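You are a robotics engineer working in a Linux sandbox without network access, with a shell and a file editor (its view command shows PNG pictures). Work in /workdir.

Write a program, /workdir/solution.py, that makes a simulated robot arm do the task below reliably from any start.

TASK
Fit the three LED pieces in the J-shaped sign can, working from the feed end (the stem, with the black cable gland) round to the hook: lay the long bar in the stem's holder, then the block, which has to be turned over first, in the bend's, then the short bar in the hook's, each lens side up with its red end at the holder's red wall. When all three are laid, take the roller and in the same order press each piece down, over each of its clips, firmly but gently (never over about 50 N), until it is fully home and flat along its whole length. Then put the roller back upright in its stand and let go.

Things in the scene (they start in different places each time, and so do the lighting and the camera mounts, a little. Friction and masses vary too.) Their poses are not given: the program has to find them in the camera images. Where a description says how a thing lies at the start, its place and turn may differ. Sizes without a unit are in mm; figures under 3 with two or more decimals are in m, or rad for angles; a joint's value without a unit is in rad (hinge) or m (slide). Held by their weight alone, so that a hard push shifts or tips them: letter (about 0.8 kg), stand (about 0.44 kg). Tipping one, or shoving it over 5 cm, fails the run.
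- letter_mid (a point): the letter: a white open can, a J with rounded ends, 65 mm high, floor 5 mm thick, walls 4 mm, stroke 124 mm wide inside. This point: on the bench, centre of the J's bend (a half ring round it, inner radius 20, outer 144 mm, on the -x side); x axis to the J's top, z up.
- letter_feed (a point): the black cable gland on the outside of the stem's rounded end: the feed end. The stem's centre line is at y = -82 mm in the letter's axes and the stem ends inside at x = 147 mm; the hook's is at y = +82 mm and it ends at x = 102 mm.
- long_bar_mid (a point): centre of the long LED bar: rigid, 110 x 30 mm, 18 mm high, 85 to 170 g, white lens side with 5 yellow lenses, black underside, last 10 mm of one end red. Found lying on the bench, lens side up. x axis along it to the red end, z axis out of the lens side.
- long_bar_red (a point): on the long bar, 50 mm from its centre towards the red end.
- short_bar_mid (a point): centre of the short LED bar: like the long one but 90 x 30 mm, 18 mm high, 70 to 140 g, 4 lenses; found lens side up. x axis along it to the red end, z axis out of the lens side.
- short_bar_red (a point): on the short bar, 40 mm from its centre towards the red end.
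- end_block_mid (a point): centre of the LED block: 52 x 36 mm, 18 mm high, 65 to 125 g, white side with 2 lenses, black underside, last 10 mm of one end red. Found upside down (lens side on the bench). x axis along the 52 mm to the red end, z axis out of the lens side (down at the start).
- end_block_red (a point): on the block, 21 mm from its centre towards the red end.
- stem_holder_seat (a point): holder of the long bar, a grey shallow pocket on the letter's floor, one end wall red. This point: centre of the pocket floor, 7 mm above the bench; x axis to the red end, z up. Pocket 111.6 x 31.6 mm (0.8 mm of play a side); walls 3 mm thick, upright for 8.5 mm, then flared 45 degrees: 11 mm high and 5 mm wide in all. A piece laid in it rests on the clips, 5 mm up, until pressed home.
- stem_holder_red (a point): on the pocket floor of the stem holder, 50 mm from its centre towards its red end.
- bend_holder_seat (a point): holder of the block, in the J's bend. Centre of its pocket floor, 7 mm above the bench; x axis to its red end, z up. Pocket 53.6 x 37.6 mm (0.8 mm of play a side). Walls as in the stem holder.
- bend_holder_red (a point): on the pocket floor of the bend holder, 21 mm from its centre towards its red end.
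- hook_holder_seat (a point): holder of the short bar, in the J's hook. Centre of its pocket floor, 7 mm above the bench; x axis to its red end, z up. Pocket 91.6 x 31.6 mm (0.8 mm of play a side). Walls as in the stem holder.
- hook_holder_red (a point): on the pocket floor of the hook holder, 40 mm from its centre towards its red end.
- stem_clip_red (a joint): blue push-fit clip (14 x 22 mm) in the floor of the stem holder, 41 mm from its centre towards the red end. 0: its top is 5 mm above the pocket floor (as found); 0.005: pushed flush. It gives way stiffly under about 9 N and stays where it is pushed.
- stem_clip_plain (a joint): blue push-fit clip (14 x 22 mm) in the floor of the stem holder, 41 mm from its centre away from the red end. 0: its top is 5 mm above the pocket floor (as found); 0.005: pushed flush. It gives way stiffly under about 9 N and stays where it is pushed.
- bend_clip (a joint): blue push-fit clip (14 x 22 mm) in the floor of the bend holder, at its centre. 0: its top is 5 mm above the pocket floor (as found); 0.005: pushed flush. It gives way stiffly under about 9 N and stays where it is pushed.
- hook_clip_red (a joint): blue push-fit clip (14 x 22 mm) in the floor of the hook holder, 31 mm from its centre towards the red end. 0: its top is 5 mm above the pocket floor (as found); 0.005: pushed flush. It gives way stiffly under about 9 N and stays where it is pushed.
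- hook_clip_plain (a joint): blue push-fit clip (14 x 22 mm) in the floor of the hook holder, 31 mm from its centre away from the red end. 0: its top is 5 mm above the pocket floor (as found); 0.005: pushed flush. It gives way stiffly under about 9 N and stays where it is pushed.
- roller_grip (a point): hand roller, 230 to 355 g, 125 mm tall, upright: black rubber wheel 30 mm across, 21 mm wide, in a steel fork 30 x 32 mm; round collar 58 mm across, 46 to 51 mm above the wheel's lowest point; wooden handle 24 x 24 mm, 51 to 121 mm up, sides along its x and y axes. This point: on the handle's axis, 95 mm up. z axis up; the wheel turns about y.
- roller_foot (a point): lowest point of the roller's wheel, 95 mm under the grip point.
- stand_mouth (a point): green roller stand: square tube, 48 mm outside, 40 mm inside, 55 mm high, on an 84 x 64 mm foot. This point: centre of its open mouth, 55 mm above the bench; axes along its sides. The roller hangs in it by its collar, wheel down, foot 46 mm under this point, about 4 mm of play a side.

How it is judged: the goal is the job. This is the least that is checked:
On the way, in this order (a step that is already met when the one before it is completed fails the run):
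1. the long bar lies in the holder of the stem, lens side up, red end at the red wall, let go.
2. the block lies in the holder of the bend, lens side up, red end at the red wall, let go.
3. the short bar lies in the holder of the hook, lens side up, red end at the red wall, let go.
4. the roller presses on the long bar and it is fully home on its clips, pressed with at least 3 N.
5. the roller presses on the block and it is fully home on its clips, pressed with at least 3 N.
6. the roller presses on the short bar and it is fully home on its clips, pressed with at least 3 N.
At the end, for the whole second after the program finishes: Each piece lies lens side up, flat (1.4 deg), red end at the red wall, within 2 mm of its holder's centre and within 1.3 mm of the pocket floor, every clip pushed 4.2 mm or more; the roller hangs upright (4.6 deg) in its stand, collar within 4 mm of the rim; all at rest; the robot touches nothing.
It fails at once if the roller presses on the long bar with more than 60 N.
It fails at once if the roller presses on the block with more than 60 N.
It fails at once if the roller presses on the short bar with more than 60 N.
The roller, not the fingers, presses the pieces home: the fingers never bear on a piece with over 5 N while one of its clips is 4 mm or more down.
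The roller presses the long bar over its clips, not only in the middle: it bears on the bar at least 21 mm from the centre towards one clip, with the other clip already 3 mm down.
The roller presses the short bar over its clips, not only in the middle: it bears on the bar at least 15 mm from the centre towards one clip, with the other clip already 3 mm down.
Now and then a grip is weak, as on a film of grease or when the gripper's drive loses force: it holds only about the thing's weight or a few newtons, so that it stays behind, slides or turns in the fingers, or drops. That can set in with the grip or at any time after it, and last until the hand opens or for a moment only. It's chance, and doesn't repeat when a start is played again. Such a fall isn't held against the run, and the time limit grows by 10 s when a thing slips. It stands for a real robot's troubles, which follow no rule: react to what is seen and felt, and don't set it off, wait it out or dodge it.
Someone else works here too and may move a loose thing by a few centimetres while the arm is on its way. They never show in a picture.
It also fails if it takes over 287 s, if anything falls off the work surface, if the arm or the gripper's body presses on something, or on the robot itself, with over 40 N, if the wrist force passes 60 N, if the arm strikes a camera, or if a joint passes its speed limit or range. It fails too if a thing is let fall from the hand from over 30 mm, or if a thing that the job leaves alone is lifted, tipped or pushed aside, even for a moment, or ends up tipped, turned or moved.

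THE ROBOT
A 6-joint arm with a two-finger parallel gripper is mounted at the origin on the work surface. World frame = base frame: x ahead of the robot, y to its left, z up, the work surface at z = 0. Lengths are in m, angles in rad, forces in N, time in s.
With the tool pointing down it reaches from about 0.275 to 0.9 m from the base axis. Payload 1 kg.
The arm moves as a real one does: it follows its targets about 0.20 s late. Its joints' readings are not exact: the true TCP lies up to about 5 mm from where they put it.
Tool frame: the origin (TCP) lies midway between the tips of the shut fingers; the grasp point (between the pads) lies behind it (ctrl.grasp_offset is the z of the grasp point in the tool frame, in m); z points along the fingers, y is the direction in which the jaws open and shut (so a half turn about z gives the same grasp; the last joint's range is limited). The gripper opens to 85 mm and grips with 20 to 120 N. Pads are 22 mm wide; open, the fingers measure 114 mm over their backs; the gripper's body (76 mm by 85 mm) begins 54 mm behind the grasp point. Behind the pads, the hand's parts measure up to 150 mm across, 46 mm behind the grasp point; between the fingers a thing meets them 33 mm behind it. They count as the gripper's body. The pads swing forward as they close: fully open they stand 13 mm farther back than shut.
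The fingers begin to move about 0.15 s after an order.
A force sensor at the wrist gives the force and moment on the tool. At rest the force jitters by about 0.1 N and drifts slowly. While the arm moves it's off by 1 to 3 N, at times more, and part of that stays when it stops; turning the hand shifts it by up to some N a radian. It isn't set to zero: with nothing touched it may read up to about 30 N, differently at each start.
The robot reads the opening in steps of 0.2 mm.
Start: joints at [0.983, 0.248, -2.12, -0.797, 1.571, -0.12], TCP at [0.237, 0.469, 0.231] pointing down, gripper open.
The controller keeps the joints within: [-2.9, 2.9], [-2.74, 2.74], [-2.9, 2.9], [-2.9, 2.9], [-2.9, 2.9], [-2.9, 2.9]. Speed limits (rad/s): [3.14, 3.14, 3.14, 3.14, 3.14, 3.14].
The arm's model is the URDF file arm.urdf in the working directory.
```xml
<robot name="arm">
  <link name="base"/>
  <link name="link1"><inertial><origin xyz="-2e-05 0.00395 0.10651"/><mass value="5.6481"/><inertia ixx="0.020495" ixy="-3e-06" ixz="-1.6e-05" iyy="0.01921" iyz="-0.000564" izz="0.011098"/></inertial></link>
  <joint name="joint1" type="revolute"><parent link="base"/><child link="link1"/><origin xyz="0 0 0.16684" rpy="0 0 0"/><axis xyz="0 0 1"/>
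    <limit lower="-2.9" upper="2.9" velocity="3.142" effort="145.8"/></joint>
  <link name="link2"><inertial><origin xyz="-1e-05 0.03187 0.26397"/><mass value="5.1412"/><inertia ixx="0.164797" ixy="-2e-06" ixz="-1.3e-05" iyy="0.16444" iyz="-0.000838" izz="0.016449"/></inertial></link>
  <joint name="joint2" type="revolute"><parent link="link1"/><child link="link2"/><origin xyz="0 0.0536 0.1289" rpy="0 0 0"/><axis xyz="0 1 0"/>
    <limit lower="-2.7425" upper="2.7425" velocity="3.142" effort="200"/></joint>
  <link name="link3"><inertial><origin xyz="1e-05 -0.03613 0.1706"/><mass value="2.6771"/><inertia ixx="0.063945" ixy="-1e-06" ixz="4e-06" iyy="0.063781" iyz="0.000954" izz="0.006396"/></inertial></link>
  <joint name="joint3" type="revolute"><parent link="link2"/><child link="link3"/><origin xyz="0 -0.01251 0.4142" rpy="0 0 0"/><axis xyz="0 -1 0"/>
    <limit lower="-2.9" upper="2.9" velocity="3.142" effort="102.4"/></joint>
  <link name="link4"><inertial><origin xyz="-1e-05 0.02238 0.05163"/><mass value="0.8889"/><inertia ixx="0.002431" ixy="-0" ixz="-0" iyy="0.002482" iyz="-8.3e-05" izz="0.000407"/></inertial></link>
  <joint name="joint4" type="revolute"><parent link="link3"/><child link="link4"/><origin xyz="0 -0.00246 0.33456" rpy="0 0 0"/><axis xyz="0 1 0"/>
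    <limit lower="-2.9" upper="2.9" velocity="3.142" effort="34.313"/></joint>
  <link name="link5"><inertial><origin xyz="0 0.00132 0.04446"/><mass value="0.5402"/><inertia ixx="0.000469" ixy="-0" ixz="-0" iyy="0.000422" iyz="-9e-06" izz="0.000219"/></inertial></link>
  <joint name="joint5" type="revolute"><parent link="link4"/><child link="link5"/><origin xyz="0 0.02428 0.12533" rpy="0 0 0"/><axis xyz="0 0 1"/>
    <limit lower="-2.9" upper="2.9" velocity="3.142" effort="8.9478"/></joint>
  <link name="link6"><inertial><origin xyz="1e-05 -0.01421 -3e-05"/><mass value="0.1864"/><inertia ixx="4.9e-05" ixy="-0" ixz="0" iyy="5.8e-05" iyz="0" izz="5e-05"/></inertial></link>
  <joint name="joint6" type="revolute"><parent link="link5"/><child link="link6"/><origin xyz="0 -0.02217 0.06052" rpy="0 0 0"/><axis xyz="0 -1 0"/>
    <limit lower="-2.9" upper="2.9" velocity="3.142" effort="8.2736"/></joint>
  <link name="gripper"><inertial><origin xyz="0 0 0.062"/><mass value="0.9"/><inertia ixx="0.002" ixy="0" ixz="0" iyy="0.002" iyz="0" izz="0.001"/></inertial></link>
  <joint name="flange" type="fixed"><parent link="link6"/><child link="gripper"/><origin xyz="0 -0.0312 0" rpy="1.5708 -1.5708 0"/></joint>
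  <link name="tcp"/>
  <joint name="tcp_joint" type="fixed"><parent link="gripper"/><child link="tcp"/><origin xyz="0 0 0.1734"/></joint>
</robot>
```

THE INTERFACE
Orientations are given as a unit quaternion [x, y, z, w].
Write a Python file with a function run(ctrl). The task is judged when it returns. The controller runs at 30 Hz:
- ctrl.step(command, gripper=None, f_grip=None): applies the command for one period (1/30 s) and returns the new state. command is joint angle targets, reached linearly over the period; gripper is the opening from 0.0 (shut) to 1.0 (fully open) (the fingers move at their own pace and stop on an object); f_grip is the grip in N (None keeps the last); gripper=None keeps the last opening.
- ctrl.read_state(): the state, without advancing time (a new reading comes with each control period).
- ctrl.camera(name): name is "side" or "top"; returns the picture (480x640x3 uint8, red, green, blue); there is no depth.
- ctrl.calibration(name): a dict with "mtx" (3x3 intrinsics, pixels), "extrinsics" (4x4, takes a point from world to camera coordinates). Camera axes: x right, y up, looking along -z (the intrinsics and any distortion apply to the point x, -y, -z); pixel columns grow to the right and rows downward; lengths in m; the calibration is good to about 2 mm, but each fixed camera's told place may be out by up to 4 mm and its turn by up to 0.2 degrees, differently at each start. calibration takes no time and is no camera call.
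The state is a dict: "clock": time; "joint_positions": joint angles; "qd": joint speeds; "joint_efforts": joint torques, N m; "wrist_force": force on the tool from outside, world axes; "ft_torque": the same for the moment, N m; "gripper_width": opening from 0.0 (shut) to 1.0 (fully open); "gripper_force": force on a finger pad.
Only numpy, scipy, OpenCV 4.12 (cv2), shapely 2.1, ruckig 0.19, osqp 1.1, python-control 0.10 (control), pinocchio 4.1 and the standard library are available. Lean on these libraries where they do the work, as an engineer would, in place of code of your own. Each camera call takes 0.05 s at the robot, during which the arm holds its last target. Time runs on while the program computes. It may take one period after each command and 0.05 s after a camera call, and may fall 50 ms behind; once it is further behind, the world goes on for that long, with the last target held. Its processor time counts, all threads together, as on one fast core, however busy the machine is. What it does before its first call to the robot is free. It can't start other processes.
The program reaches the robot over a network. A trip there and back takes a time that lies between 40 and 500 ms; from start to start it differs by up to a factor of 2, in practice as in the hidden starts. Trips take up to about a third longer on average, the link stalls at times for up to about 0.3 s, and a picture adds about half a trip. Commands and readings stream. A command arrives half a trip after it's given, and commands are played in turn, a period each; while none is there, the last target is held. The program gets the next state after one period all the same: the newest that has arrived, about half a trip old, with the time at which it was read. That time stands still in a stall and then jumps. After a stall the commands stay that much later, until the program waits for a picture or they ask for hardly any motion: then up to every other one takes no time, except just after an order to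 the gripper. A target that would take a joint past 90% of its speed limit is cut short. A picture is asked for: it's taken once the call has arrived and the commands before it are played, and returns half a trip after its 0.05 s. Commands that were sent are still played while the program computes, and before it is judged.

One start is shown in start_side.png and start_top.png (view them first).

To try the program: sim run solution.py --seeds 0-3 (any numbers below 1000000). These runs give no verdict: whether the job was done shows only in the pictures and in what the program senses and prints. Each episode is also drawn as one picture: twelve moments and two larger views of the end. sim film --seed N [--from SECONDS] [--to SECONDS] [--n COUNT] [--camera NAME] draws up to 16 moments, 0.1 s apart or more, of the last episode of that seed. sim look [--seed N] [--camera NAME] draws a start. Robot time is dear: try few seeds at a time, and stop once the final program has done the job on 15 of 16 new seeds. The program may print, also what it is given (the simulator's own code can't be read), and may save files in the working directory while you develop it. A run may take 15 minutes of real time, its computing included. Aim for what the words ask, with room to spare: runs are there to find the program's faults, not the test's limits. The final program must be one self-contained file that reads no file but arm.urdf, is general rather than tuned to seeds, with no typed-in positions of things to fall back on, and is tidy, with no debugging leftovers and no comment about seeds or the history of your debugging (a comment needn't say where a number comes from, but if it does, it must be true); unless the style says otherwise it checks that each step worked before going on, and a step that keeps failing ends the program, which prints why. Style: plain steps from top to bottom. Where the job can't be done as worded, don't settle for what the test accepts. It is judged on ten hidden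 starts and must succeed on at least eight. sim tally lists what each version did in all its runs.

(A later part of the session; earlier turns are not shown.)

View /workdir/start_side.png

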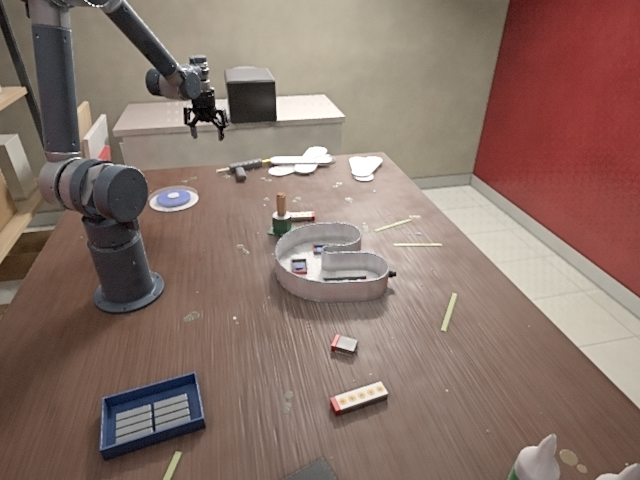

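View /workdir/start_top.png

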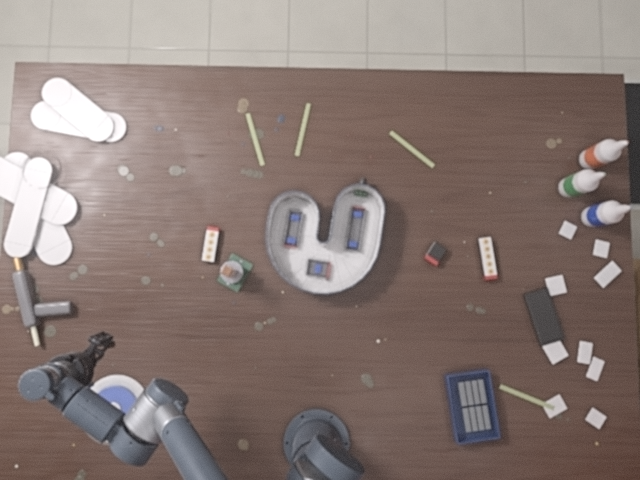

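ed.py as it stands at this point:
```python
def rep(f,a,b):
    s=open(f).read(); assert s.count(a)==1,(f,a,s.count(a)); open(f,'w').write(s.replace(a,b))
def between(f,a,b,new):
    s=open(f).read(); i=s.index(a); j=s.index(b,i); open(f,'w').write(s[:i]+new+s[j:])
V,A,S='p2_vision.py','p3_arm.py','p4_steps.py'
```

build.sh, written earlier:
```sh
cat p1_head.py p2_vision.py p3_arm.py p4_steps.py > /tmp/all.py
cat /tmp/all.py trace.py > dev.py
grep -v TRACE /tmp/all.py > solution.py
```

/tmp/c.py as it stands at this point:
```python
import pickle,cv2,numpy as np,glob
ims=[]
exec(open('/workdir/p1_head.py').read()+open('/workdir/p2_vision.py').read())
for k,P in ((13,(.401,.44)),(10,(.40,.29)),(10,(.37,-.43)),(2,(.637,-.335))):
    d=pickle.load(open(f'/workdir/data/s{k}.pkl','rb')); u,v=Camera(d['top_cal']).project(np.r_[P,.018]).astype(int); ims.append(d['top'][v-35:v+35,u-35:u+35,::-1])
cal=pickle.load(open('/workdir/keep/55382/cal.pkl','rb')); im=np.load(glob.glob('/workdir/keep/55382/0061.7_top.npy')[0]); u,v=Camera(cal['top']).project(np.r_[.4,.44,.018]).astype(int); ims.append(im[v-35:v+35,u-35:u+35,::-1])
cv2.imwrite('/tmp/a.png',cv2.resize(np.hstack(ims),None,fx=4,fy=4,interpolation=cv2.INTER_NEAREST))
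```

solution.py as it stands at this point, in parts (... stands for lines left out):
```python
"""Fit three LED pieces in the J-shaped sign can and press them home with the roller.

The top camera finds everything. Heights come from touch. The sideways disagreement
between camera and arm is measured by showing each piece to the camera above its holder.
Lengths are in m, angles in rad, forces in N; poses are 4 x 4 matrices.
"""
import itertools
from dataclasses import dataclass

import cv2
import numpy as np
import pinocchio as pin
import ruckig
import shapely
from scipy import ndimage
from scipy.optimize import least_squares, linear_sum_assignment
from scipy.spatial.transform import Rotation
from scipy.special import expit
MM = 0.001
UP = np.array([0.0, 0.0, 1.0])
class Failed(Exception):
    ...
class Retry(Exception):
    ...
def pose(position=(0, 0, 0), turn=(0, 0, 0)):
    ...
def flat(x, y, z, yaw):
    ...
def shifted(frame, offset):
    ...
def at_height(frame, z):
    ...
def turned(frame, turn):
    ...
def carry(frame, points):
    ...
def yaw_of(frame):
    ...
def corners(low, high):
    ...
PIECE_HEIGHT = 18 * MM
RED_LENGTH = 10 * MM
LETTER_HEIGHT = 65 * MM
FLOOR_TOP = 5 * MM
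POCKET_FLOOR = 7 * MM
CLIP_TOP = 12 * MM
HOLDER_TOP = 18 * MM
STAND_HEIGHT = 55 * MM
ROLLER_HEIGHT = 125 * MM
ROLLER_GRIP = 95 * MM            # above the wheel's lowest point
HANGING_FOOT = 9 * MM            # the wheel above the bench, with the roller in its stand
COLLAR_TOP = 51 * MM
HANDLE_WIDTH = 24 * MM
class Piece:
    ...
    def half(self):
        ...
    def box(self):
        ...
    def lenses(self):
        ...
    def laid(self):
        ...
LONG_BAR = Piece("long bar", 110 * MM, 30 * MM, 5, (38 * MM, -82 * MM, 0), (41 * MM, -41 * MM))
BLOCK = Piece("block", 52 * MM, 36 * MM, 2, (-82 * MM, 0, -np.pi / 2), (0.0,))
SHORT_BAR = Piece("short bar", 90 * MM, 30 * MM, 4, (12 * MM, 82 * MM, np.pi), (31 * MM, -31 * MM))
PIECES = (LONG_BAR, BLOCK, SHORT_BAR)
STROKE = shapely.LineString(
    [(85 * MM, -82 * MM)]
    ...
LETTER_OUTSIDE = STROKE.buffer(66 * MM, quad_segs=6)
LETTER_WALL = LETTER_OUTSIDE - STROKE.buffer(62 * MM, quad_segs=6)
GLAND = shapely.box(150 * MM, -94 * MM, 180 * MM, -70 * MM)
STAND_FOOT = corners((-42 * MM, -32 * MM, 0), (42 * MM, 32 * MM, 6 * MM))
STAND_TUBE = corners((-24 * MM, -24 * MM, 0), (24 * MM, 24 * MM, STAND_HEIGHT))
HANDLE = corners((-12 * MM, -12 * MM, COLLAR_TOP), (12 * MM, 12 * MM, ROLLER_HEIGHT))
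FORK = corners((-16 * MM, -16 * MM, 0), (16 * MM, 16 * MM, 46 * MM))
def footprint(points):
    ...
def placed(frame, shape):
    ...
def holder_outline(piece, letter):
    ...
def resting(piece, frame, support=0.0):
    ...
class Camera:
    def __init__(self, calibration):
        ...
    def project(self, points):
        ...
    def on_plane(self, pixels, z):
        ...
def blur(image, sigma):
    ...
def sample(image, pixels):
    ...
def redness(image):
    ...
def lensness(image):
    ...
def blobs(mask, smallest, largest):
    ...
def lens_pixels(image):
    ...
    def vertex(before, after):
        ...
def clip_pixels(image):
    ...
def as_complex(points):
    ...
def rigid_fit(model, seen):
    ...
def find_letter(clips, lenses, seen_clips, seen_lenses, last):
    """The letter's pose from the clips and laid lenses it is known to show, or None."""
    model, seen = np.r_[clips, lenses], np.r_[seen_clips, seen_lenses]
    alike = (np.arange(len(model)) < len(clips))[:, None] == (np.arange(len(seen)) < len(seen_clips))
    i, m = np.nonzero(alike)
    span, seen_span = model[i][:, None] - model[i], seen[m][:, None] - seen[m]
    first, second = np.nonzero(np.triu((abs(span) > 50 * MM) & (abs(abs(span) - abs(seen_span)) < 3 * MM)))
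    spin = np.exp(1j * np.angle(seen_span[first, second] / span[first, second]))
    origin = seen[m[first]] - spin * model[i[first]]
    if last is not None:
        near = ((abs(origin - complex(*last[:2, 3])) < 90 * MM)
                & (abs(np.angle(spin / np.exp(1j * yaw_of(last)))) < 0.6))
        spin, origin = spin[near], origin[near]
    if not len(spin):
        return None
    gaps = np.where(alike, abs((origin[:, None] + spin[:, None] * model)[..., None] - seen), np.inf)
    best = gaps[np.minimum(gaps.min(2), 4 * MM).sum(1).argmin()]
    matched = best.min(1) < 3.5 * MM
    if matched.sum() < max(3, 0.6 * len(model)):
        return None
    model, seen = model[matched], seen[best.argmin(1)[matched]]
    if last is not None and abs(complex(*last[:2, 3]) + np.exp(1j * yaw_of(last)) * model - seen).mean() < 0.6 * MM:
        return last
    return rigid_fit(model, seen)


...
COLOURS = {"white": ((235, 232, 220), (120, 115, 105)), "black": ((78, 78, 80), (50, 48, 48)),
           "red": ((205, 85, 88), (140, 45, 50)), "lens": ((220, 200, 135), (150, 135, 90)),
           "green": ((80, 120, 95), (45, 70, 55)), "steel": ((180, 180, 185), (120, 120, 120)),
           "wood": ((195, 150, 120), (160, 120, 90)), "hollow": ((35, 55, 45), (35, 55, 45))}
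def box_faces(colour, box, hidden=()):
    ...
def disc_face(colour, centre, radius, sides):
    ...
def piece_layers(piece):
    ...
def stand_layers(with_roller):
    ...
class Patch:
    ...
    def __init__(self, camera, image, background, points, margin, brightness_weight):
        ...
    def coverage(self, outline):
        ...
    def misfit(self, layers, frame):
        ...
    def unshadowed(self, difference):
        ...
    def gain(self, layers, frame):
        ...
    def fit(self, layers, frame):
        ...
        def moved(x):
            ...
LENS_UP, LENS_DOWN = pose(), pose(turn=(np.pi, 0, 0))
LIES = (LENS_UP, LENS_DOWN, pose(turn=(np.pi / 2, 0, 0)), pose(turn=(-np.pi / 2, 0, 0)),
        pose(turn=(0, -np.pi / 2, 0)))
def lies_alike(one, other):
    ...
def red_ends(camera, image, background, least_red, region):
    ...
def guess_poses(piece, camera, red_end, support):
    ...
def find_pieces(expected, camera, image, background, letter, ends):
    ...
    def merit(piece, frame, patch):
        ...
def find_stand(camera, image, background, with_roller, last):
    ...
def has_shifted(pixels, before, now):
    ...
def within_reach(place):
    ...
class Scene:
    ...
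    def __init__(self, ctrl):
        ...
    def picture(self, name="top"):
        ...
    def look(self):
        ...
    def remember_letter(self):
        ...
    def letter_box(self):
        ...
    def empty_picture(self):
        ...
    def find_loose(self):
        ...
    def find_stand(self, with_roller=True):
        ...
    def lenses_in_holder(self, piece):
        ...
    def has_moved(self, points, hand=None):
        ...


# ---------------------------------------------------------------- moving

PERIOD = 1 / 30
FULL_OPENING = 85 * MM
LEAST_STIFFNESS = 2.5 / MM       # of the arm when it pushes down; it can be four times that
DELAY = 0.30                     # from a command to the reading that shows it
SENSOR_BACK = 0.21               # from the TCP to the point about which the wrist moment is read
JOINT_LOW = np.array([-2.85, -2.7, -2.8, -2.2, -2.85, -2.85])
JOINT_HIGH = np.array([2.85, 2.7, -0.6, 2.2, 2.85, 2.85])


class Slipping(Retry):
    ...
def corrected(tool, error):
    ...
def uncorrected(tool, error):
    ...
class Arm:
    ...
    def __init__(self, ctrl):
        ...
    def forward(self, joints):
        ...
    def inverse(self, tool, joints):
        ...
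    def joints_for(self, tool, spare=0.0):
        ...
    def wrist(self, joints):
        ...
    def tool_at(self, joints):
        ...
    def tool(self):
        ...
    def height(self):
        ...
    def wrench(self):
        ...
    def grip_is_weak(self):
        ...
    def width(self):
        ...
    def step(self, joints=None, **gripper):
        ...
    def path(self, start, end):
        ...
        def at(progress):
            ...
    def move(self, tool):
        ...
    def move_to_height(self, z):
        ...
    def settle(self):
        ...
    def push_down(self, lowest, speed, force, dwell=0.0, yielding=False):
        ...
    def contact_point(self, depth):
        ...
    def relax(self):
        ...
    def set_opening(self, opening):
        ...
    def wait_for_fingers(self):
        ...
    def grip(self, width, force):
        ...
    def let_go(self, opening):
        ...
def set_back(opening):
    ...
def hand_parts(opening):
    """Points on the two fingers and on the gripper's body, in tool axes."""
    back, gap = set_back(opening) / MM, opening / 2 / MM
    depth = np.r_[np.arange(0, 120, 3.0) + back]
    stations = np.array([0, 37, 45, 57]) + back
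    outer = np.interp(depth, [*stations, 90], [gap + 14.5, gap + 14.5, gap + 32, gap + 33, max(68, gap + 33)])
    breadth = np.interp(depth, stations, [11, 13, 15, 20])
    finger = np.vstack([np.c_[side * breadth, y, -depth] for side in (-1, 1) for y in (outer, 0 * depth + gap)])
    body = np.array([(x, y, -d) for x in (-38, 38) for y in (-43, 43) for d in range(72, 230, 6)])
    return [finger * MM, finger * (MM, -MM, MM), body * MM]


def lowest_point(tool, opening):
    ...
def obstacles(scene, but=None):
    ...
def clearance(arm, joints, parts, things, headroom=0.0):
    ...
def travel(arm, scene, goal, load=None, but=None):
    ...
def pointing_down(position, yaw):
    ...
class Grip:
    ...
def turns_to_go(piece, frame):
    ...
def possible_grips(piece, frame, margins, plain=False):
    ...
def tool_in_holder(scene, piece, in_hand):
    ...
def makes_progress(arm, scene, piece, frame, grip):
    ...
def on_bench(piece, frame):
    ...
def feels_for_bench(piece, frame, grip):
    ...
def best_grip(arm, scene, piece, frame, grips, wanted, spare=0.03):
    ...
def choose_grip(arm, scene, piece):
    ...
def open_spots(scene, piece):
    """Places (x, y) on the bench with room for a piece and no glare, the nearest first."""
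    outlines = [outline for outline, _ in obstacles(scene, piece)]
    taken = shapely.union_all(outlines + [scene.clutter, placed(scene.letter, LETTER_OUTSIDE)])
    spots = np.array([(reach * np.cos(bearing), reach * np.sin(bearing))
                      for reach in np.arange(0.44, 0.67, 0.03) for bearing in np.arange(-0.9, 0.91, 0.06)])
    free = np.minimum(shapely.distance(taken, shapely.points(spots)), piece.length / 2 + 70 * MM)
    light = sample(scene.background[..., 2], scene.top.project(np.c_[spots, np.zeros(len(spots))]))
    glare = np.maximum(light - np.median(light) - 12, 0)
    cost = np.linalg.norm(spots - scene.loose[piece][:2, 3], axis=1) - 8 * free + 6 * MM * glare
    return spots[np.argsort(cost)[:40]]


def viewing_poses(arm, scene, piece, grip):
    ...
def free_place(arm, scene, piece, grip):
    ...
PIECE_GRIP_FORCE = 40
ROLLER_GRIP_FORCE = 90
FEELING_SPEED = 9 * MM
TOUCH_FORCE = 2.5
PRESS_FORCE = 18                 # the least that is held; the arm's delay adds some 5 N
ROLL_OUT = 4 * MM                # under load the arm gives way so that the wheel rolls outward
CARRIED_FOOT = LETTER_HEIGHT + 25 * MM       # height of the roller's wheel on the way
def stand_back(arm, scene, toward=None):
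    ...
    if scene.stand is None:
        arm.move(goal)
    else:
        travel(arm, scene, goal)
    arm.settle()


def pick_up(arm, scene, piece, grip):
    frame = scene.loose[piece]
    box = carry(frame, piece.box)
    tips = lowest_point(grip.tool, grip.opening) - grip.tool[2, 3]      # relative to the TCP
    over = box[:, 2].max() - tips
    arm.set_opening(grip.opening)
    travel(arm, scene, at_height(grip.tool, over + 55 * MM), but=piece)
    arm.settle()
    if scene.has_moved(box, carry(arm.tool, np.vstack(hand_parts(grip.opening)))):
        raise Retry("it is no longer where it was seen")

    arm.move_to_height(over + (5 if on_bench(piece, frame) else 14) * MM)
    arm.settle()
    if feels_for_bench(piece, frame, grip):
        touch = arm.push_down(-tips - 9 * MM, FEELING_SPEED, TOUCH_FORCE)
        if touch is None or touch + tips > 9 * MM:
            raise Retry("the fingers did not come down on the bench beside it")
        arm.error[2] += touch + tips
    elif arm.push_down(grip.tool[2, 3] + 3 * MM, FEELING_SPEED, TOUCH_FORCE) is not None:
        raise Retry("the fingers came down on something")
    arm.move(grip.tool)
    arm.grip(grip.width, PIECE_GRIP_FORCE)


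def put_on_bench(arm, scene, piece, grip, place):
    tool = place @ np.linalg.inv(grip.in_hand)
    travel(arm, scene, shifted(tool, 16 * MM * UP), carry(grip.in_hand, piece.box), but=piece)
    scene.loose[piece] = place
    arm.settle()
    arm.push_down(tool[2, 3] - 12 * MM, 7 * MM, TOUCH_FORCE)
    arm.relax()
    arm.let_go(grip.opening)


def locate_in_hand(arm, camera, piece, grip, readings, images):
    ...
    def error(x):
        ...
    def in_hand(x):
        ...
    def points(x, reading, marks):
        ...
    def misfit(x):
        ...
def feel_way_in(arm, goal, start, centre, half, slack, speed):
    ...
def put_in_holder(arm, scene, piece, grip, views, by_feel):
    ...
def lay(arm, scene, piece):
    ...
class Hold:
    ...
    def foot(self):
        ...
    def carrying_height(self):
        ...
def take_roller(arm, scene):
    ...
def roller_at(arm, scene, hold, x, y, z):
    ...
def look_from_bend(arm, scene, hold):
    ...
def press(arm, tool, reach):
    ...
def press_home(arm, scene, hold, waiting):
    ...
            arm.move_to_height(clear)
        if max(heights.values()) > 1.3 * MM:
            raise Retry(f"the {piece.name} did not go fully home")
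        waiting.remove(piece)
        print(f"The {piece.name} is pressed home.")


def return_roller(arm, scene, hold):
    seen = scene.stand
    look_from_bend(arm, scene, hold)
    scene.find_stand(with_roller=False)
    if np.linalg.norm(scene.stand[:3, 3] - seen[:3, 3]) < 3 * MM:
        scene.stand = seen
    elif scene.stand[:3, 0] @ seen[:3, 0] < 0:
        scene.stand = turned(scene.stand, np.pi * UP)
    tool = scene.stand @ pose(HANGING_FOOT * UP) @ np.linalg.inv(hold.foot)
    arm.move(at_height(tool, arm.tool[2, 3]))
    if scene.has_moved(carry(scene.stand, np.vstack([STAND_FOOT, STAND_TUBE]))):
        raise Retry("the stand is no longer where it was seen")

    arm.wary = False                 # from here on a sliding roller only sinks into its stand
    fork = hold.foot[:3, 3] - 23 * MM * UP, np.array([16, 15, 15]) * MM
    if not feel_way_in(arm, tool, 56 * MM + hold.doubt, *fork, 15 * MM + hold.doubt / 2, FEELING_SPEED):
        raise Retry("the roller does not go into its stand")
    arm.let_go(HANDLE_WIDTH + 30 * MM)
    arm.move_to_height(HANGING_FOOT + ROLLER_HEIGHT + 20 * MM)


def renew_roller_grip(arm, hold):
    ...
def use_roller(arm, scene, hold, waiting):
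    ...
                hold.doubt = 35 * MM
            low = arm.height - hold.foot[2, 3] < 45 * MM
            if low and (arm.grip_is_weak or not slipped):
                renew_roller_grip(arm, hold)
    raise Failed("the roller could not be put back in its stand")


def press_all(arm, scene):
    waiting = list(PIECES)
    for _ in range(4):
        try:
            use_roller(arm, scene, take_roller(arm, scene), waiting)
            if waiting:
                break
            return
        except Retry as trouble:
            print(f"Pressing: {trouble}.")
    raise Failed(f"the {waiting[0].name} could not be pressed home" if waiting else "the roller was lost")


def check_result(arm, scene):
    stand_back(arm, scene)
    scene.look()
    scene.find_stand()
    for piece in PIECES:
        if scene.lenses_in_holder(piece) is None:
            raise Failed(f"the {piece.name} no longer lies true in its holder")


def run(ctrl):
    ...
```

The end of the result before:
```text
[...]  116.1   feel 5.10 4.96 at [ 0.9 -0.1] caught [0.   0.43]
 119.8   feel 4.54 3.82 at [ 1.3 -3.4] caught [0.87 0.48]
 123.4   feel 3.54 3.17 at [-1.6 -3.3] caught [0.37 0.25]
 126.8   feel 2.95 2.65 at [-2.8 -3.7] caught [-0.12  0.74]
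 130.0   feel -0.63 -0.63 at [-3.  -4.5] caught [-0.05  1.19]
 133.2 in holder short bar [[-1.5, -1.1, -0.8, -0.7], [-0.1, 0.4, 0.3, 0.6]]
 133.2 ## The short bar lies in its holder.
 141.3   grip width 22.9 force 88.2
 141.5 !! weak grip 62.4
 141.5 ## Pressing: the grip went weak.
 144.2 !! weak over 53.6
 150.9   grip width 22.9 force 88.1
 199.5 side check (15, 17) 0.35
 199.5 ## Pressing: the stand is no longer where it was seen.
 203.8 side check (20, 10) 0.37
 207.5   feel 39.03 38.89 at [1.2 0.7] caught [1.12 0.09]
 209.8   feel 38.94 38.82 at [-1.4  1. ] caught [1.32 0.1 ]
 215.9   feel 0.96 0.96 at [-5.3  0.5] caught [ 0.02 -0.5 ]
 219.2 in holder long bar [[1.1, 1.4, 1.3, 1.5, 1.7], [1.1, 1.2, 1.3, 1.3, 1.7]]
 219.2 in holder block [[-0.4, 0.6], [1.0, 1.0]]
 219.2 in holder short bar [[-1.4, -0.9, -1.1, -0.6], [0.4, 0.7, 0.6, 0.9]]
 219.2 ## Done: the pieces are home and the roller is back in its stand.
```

```bash
cd /workdir && awk 'length>106{print FNR": "length": "$0}' solution.py; python - <<'E'
import ast,re
s=open('solution.py').read(); t=ast.parse(s)
names=set()
for n in ast.walk(t):
    if isinstance(n,(ast.FunctionDef,ast.ClassDef)): names.add(n.name)
    if isinstance(n,ast.Name) and isinstance(n.ctx,ast.Store): names.add(n.id)
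    if isinstance(n,ast.Attribute) and isinstance(n.ctx,ast.Store): names.add(n.attr)
    if isinstance(n,ast.arg): names.add(n.arg)
print([n for n in names if len(re.findall(r'\b'+n+r'\b',s))<2])
for f in ast.walk(t):
    if isinstance(f,ast.FunctionDef):
        st={n.id for n in ast.walk(f) if isinstance(n,ast.Name) and isinstance(n.ctx,ast.Store)}|{a.arg for a in f.args.args}
        ld={n.id for n in ast.walk(f) if isinstance(n,ast.Name) and isinstance(n.ctx,ast.Load)}
        if st-ld-{'_','self'}: print(f.name,st-ld-{'_','self'})
E
grep -n "shifted\b" solution.py | head -0; grep -n -i "seed\|debug\|trace" solution.py
```

```text
243: 107:     first, second = np.nonzero(np.triu((abs(span) > 50 * MM) & (abs(abs(span) - abs(seen_span)) < 3 * MM)))
258: 116:     if last is not None and abs(complex(*last[:2, 3]) + np.exp(1j * yaw_of(last)) * model - seen).mean() < 0.6 * MM:
497: 113:         clips = [carry(piece.laid, (x, 0, 0)) for piece in PIECES if piece not in self.laid for x in piece.clips]
529: 109:         bench[mask] = np.median(bench[(cv2.dilate(mask.astype(np.uint8), np.ones((31, 31))) > 0) & ~mask], 0)
662: 110:         joints = self.inverse(tool, np.array([bearing, 0.45, -2.2, -1.08, np.pi / 2, bearing - yaw_of(tool)]))
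735: 114:         request.max_velocity, request.max_acceleration, request.max_jerk = [1.0], [0.8 if gentle else 2.5], [12.0]
770: 110:                     tool[2, 3], pushed = min(tool[2, 3], max(tool[2, 3] - speed * PERIOD, height - lead)), 0.0
829: 110:     outer = np.interp(depth, [*stations, 90], [gap + 14.5, gap + 14.5, gap + 32, gap + 33, max(68, gap + 33)])
831: 112:     finger = np.vstack([np.c_[side * breadth, y, -depth] for side in (-1, 1) for y in (outer, 0 * depth + gap)])
929: 115:             aside, above = slant * max(half[along] - 20 * MM, 13 * MM - half[along]), max(2 * MM, height - 28 * MM)
992: 114:     other = best_grip(arm, scene, piece, frame, (grip for grip in grips if lies_alike(grip.after, frame)), wanted)
1005: 107:                       for reach in np.arange(0.44, 0.67, 0.03) for bearing in np.arange(-0.9, 0.91, 0.06)])
1141: 107:                     for reading, features in zip(readings, maps) for feature, mark in zip(features, marks))
1150: 111:         gaps = np.linalg.norm(camera.project(points(x, reading, piece.lenses) + shift)[:, None] - seen, axis=2)
1325: 107:     reachable = [(abs(joints[5] - arm.target[5]), i) for i, joints in enumerate(map(arm.joints_for, tools))
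['current_position', 'max_velocity', 'run', 'max_jerk', 'target_position', 'max_acceleration']
```

```bash
cd /workdir && cat > e1.py <<'E'
from ed import *
H='p1_head.py'
rep(H,"""The top camera finds everything. Heights come from touch. The sideways disagreement
between camera and arm is measured by showing each piece to the camera above its holder.
""","""The top camera finds everything; the side camera tells if a thing was moved meanwhile.
Heights come from touch. The sideways disagreement between camera and arm is measured by
showing each piece to the top camera before it is laid. The steps are in `run`, at the end.
""")
rep(V,"""    first, second = np.nonzero(np.triu((abs(span) > 50 * MM) & (abs(abs(span) - abs(seen_span)) < 3 * MM)))
""","""    same_span = (abs(span) > 50 * MM) & (abs(abs(span) - abs(seen_span)) < 3 * MM)
    first, second = np.nonzero(np.triu(same_span))
""")
rep(V,"""    if last is not None and abs(complex(*last[:2, 3]) + np.exp(1j * yaw_of(last)) * model - seen).mean() < 0.6 * MM:
        return last
""","""    if last is not None:
        unmoved = complex(*last[:2, 3]) + np.exp(1j * yaw_of(last)) * model
        if abs(unmoved - seen).mean() < 0.6 * MM:
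            return last
""")
rep(V,"""        clips = [carry(piece.laid, (x, 0, 0)) for piece in PIECES if piece not in self.laid for x in piece.clips]
""","""        clips = [carry(piece.laid, (x, 0, 0))
                 for piece in PIECES if piece not in self.laid for x in piece.clips]
""")
rep(V,"""        bench[mask] = np.median(bench[(cv2.dilate(mask.astype(np.uint8), np.ones((31, 31))) > 0) & ~mask], 0)
""","""        around = (cv2.dilate(mask.astype(np.uint8), np.ones((31, 31))) > 0) & ~mask
        bench[mask] = np.median(bench[around], 0)
""")
rep(A,"""        joints = self.inverse(tool, np.array([bearing, 0.45, -2.2, -1.08, np.pi / 2, bearing - yaw_of(tool)]))
""","""        elbow_up = np.array([bearing, 0.45, -2.2, -1.08, np.pi / 2, bearing - yaw_of(tool)])
        joints = self.inverse(tool, elbow_up)
""")
rep(A,"""        request.max_velocity, request.max_acceleration, request.max_jerk = [1.0], [0.8 if gentle else 2.5], [12.0]
""","""        request.max_velocity, request.max_jerk = [1.0], [12.0]
        request.max_acceleration = [0.8 if gentle else 2.5]
""")
rep(A,"""                    tool[2, 3], pushed = min(tool[2, 3], max(tool[2, 3] - speed * PERIOD, height - lead)), 0.0
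""","""                    tool[2, 3] = min(tool[2, 3], max(tool[2, 3] - speed * PERIOD, height - lead))
                    pushed = 0.0
""")
rep(A,"""    depth = np.r_[np.arange(0, 120, 3.0) + back]
""","""    depth = np.arange(0, 120, 3.0) + back
""")
rep(A,"""[gap + 14.5, gap + 14.5, gap + 32, gap + 33, max(68, gap + 33)])""","""gap + np.array([14.5, 14.5, 32, 33, max(68 - gap, 33)]))""")
rep(A,"""    finger = np.vstack([np.c_[side * breadth, y, -depth] for side in (-1, 1) for y in (outer, 0 * depth + gap)])
""","""    inner = np.full(len(depth), gap)
    finger = np.vstack([np.c_[side * breadth, y, -depth] for side in (-1, 1) for y in (outer, inner)])
""")
rep(A,"""            aside, above = slant * max(half[along] - 20 * MM, 13 * MM - half[along]), max(2 * MM, height - 28 * MM)
""","""            aside = slant * max(half[along] - 20 * MM, 13 * MM - half[along])
            above = max(2 * MM, height - 28 * MM)
""")
rep(A,"""    other = best_grip(arm, scene, piece, frame, (grip for grip in grips if lies_alike(grip.after, frame)), wanted)
""","""    other = best_grip(arm, scene, piece, frame,
                      (grip for grip in grips if lies_alike(grip.after, frame)), wanted)
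""")
rep(A,"""    spots = np.array([(reach * np.cos(bearing), reach * np.sin(bearing))
                      for reach in np.arange(0.44, 0.67, 0.03) for bearing in np.arange(-0.9, 0.91, 0.06)])
""","""    spots = np.array([(reach * np.cos(bearing), reach * np.sin(bearing))
                      for reach in np.arange(0.44, 0.67, 0.03)
                      for bearing in np.arange(-0.9, 0.91, 0.06)])
""")
rep(A,"DELAY = 0.30                     # from a command","DELAY = 0.30                     # typically, from a command")
rep(S,"""                    for reading, features in zip(readings, maps) for feature, mark in zip(features, marks))
""","""                    for reading, features in zip(readings, maps)
                    for feature, mark in zip(features, marks))
""")
rep(S,"""        gaps = np.linalg.norm(camera.project(points(x, reading, piece.lenses) + shift)[:, None] - seen, axis=2)
""","""        expected = camera.project(points(x, reading, piece.lenses) + shift)
        gaps = np.linalg.norm(expected[:, None] - seen, axis=2)
""")
rep(S,"""    reachable = [(abs(joints[5] - arm.target[5]), i) for i, joints in enumerate(map(arm.joints_for, tools))
                 if joints is not None]
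""","""    reachable = [(abs(joints[5] - arm.target[5]), i)
                 for i, joints in enumerate(map(arm.joints_for, tools)) if joints is not None]
""")
rep(S,"def pick_up(arm, scene, piece, grip):\n",'def pick_up(arm, scene, piece, grip):\n    """Close the fingers on a piece, having checked that it is still there."""\n')
rep(S,"def put_on_bench(arm, scene, piece, grip, place):\n",'def put_on_bench(arm, scene, piece, grip, place):\n    """Lower the held piece until the bench is felt, and let go."""\n')
rep(S,"def return_roller(arm, scene, hold):\n",'def return_roller(arm, scene, hold):\n    """Find the empty stand, hang the roller in it and let go."""\n')
rep(S,"def press_all(arm, scene):\n",'def press_all(arm, scene):\n    """Take the roller and use it; take it again if it stayed behind in its stand."""\n')
rep(S,"def check_result(arm, scene):\n",'def check_result(arm, scene):\n    """Look at the roller in its stand and at the pieces in their holders."""\n')
E
python e1.py && sh build.sh && python -c "import solution" && awk 'length>106' solution.py | wc -l && cp solution.py final_v1.py && sim run solution.py --seeds 100-103
```

```text
0
seed 100: ran (233.08 s, 4.55 s of it while the program computed)
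  peaks (forces smoothed over 0.04 s; joint_speed as a share of its limit): {'wrist_N': 22.54, 'joint_speed': 0.57}
  printed:
    The long bar lies in its holder.
    Laying the block: it could not be brought into its holder, so it was put down.
    The block lies in its holder.
    The short bar lies in its holder.
    The long bar is pressed home.
    The block is pressed home.
    The short bar is pressed home.
    Done: the pieces are home and the roller is back in its stand.
seed 101: ran (208.68 s, 4.88 s of it while the program computed)
  peaks (forces smoothed over 0.04 s; joint_speed as a share of its limit): {'wrist_N': 22.56, 'joint_speed': 0.65}
  printed:
    The long bar lies in its holder.
    Laying the block: it is no longer where it was seen.
    The block lies in its holder.
    The short bar lies in its holder.
    The long bar is pressed home.
    The block is pressed home.
    The short bar is pressed home.
    Pressing: the stand is no longer where it was seen.
    Done: the pieces are home and the roller is back in its stand.
seed 102: ran (197.58 s, 5.12 s of it while the program computed)
  peaks (forces smoothed over 0.04 s; joint_speed as a share of its limit): {'wrist_N': 24.35, 'joint_speed': 0.57}; upsets: ['long_bar was moved 26 mm at 2.2 s']
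  printed:
    Laying the long bar: it is no longer where it was seen.
    The long bar lies in its holder.
    Laying the block: it slipped out of the fingers.
    The block lies in its holder.
    The short bar lies in its holder.
    Pressing: the grip went weak.
    The long bar is pressed home.
    The block is pressed home.
    The short bar is pressed home.
    Done: the pieces are home and the roller is back in its stand.
seed 103: ran (212.7 s, 5.33 s of it while the program computed)
  peaks (forces smoothed over 0.04 s; joint_speed as a share of its limit): {'wrist_N': 23.43, 'joint_speed': 0.57}; upsets: ['long_bar was moved 18 mm at 2.2 s']
  printed:
    Laying the long bar: it is no longer where it was seen.
    The long bar lies in its holder.
    Laying the block: it slipped out of the fingers.
    The block lies in its holder.
    The short bar lies in its holder.
    The long bar is pressed home.
    The block is pressed home.
    The short bar is pressed home.
    Done: the pieces are home and the roller is back in its stand.
seed 100 drawn, picture: /workdir/pics/film_38_100.png
seed 101 drawn, picture: /workdir/pics/film_38_101.png
seed 102 drawn, picture: /workdir/pics/film_38_102.png
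seed 103 drawn, picture: /workdir/pics/film_38_103.png
4 run
```

View /workdir/pics/film_38_100.png

View /workdir/pics/film_38_102.png

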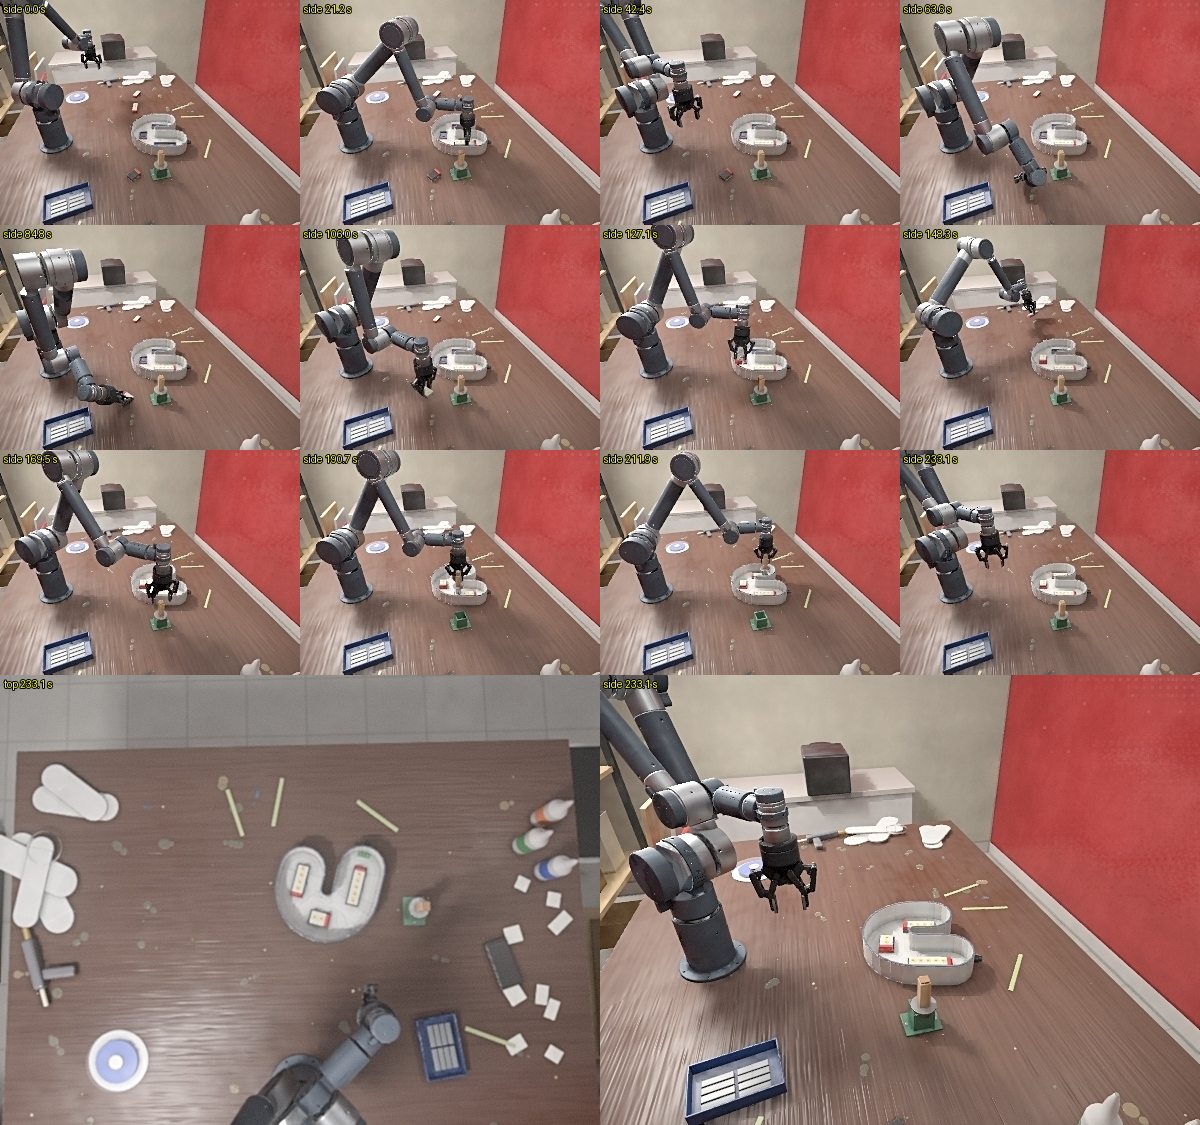

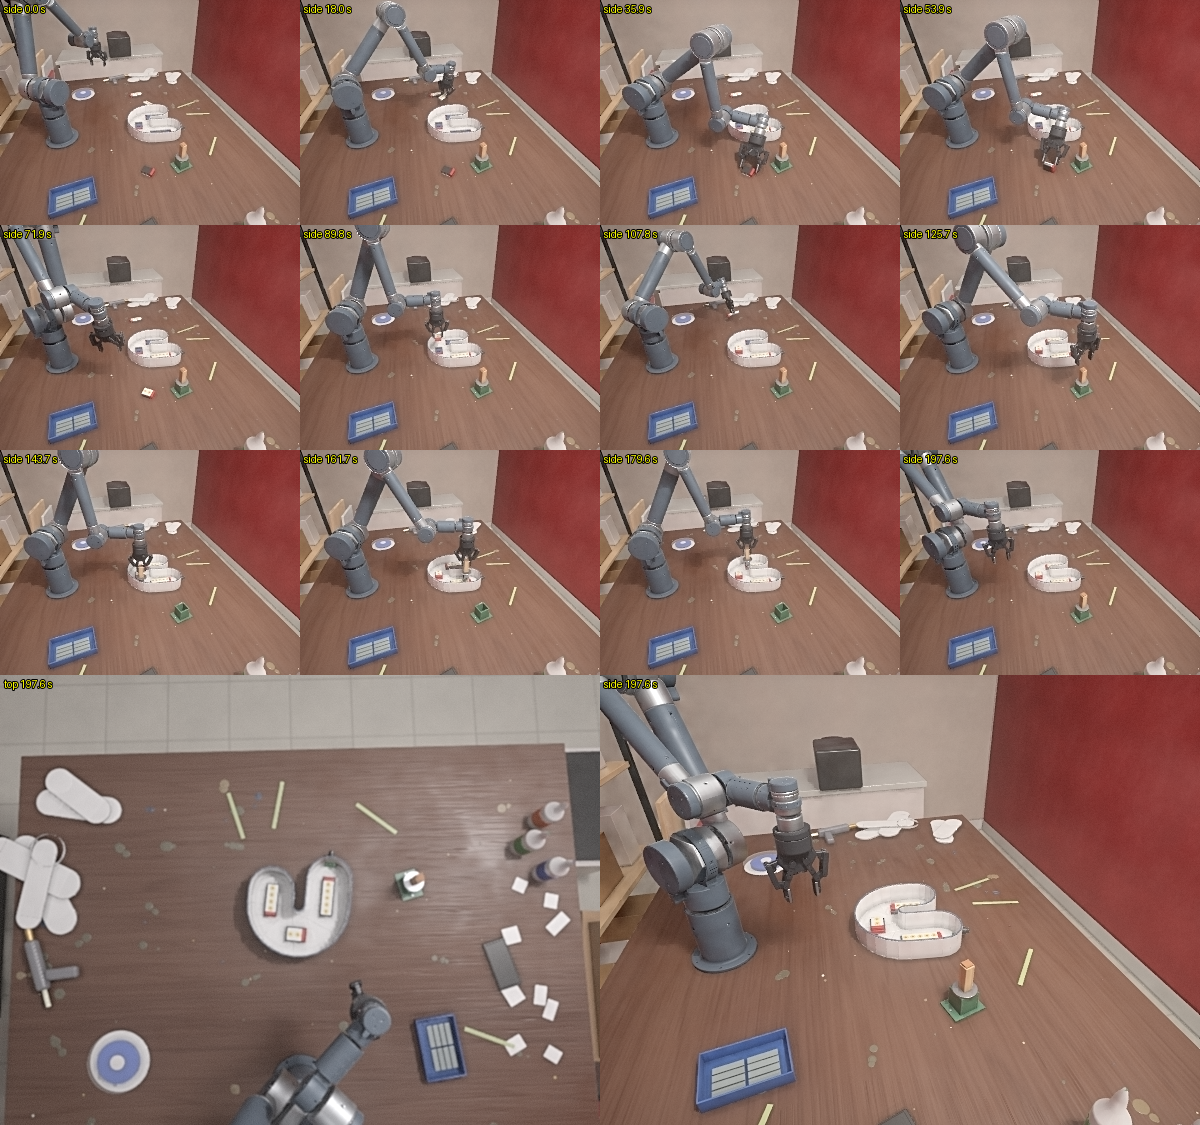

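```bash
cd /workdir && sim run solution.py --seeds 104-107
```

```text
seed 104: ran (183.91 s, 3.51 s of it while the program computed)
  peaks (forces smoothed over 0.04 s; joint_speed as a share of its limit): {'wrist_N': 24.23, 'joint_speed': 0.58}
  printed:
    The long bar lies in its holder.
    The block lies in its holder.
    The short bar lies in its holder.
    The long bar is pressed home.
    The block is pressed home.
    The short bar is pressed home.
    Pressing: the stand is no longer where it was seen.
    Done: the pieces are home and the roller is back in its stand.
seed 105: ran (183.5 s, 3.71 s of it while the program computed)
  peaks (forces smoothed over 0.04 s; joint_speed as a share of its limit): {'wrist_N': 24.2, 'joint_speed': 0.59}; upsets: ['long_bar was moved 29 mm at 3.1 s']
  printed:
    Laying the long bar: it is no longer where it was seen.
    The long bar lies in its holder.
    The block lies in its holder.
    The short bar lies in its holder.
    The long bar is pressed home.
    The block is pressed home.
    The short bar is pressed home.
    Done: the pieces are home and the roller is back in its stand.
seed 106: ran (203.35 s, 4.42 s of it while the program computed)
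  peaks (forces smoothed over 0.04 s; joint_speed as a share of its limit): {'wrist_N': 21.17, 'joint_speed': 0.58}
  printed:
    The long bar lies in its holder.
    Laying the block: it is no longer where it was seen.
    The block lies in its holder.
    The short bar lies in its holder.
    The long bar is pressed home.
    The block is pressed home.
    The short bar is pressed home.
    Done: the pieces are home and the roller is back in its stand.
seed 107: ran (204.12 s, 3.55 s of it while the program computed)
  peaks (forces smoothed over 0.04 s; joint_speed as a share of its limit): {'wrist_N': 23.11, 'joint_speed': 0.57}
  printed:
    The long bar lies in its holder.
    The block lies in its holder.
    The short bar lies in its holder.
    Pressing: the grip went weak.
    Pressing: the roller has slid in the fingers.
    The long bar is pressed home.
    The block is pressed home.
    The short bar is pressed home.
    Stopped: the long bar no longer lies true in its holder.
seed 104 drawn, picture: /workdir/pics/film_42_104.png
seed 105 drawn, picture: /workdir/pics/film_42_105.png
seed 106 drawn, picture: /workdir/pics/film_42_106.png
seed 107 drawn, picture: /workdir/pics/film_42_107.png
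4 run
```

View /workdir/pics/film_42_107.png

```bash
cd /workdir && sim film --seed 107 --from 112 --to 204 --n 16 --camera top
```

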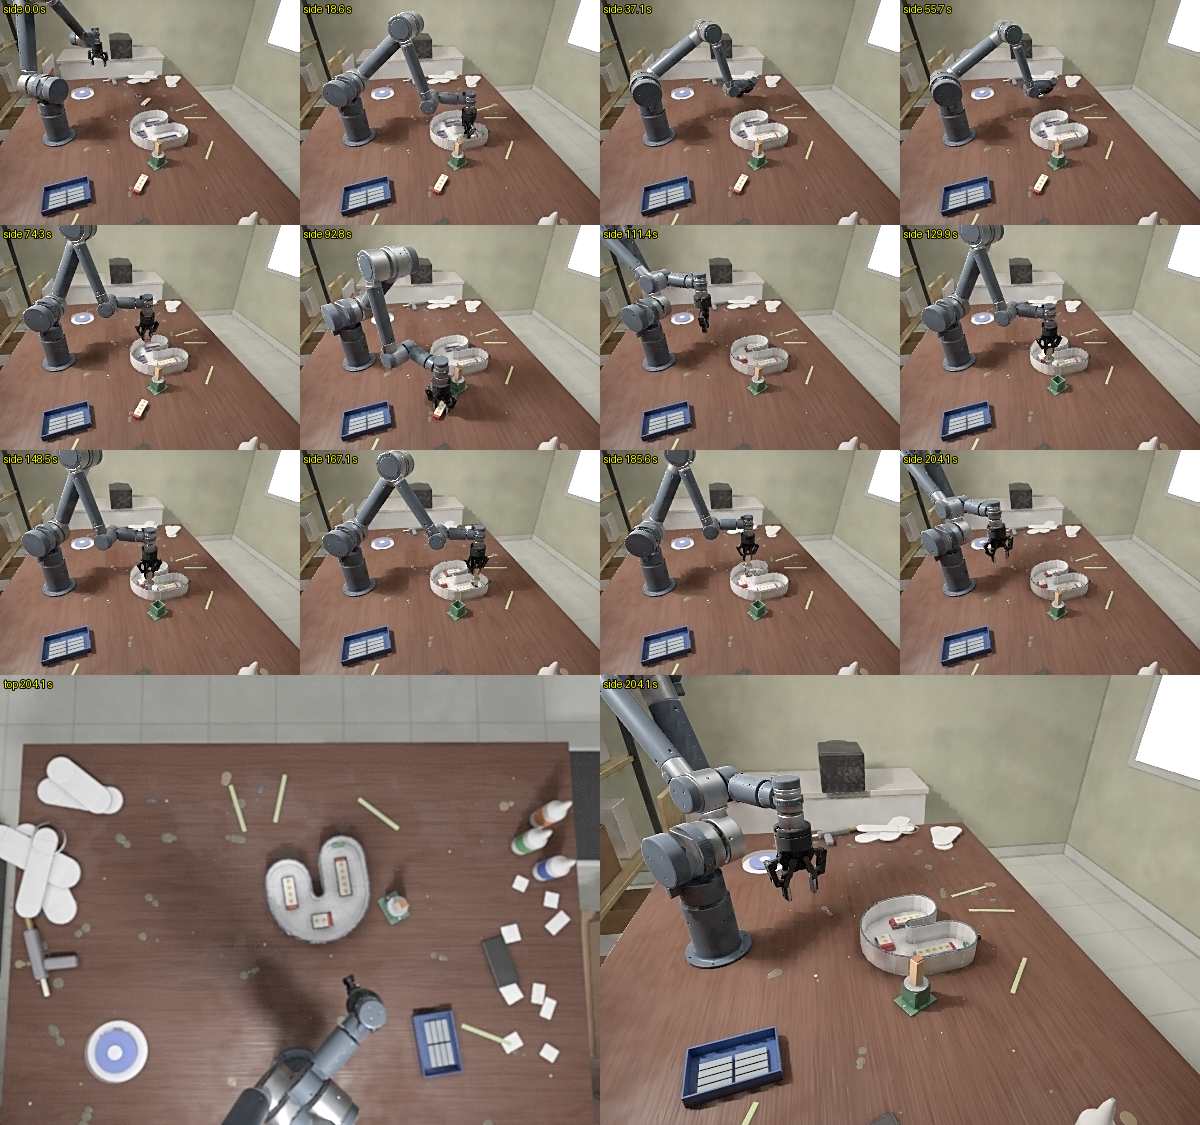

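```text
picture: /workdir/pics/part_1_107.png
```

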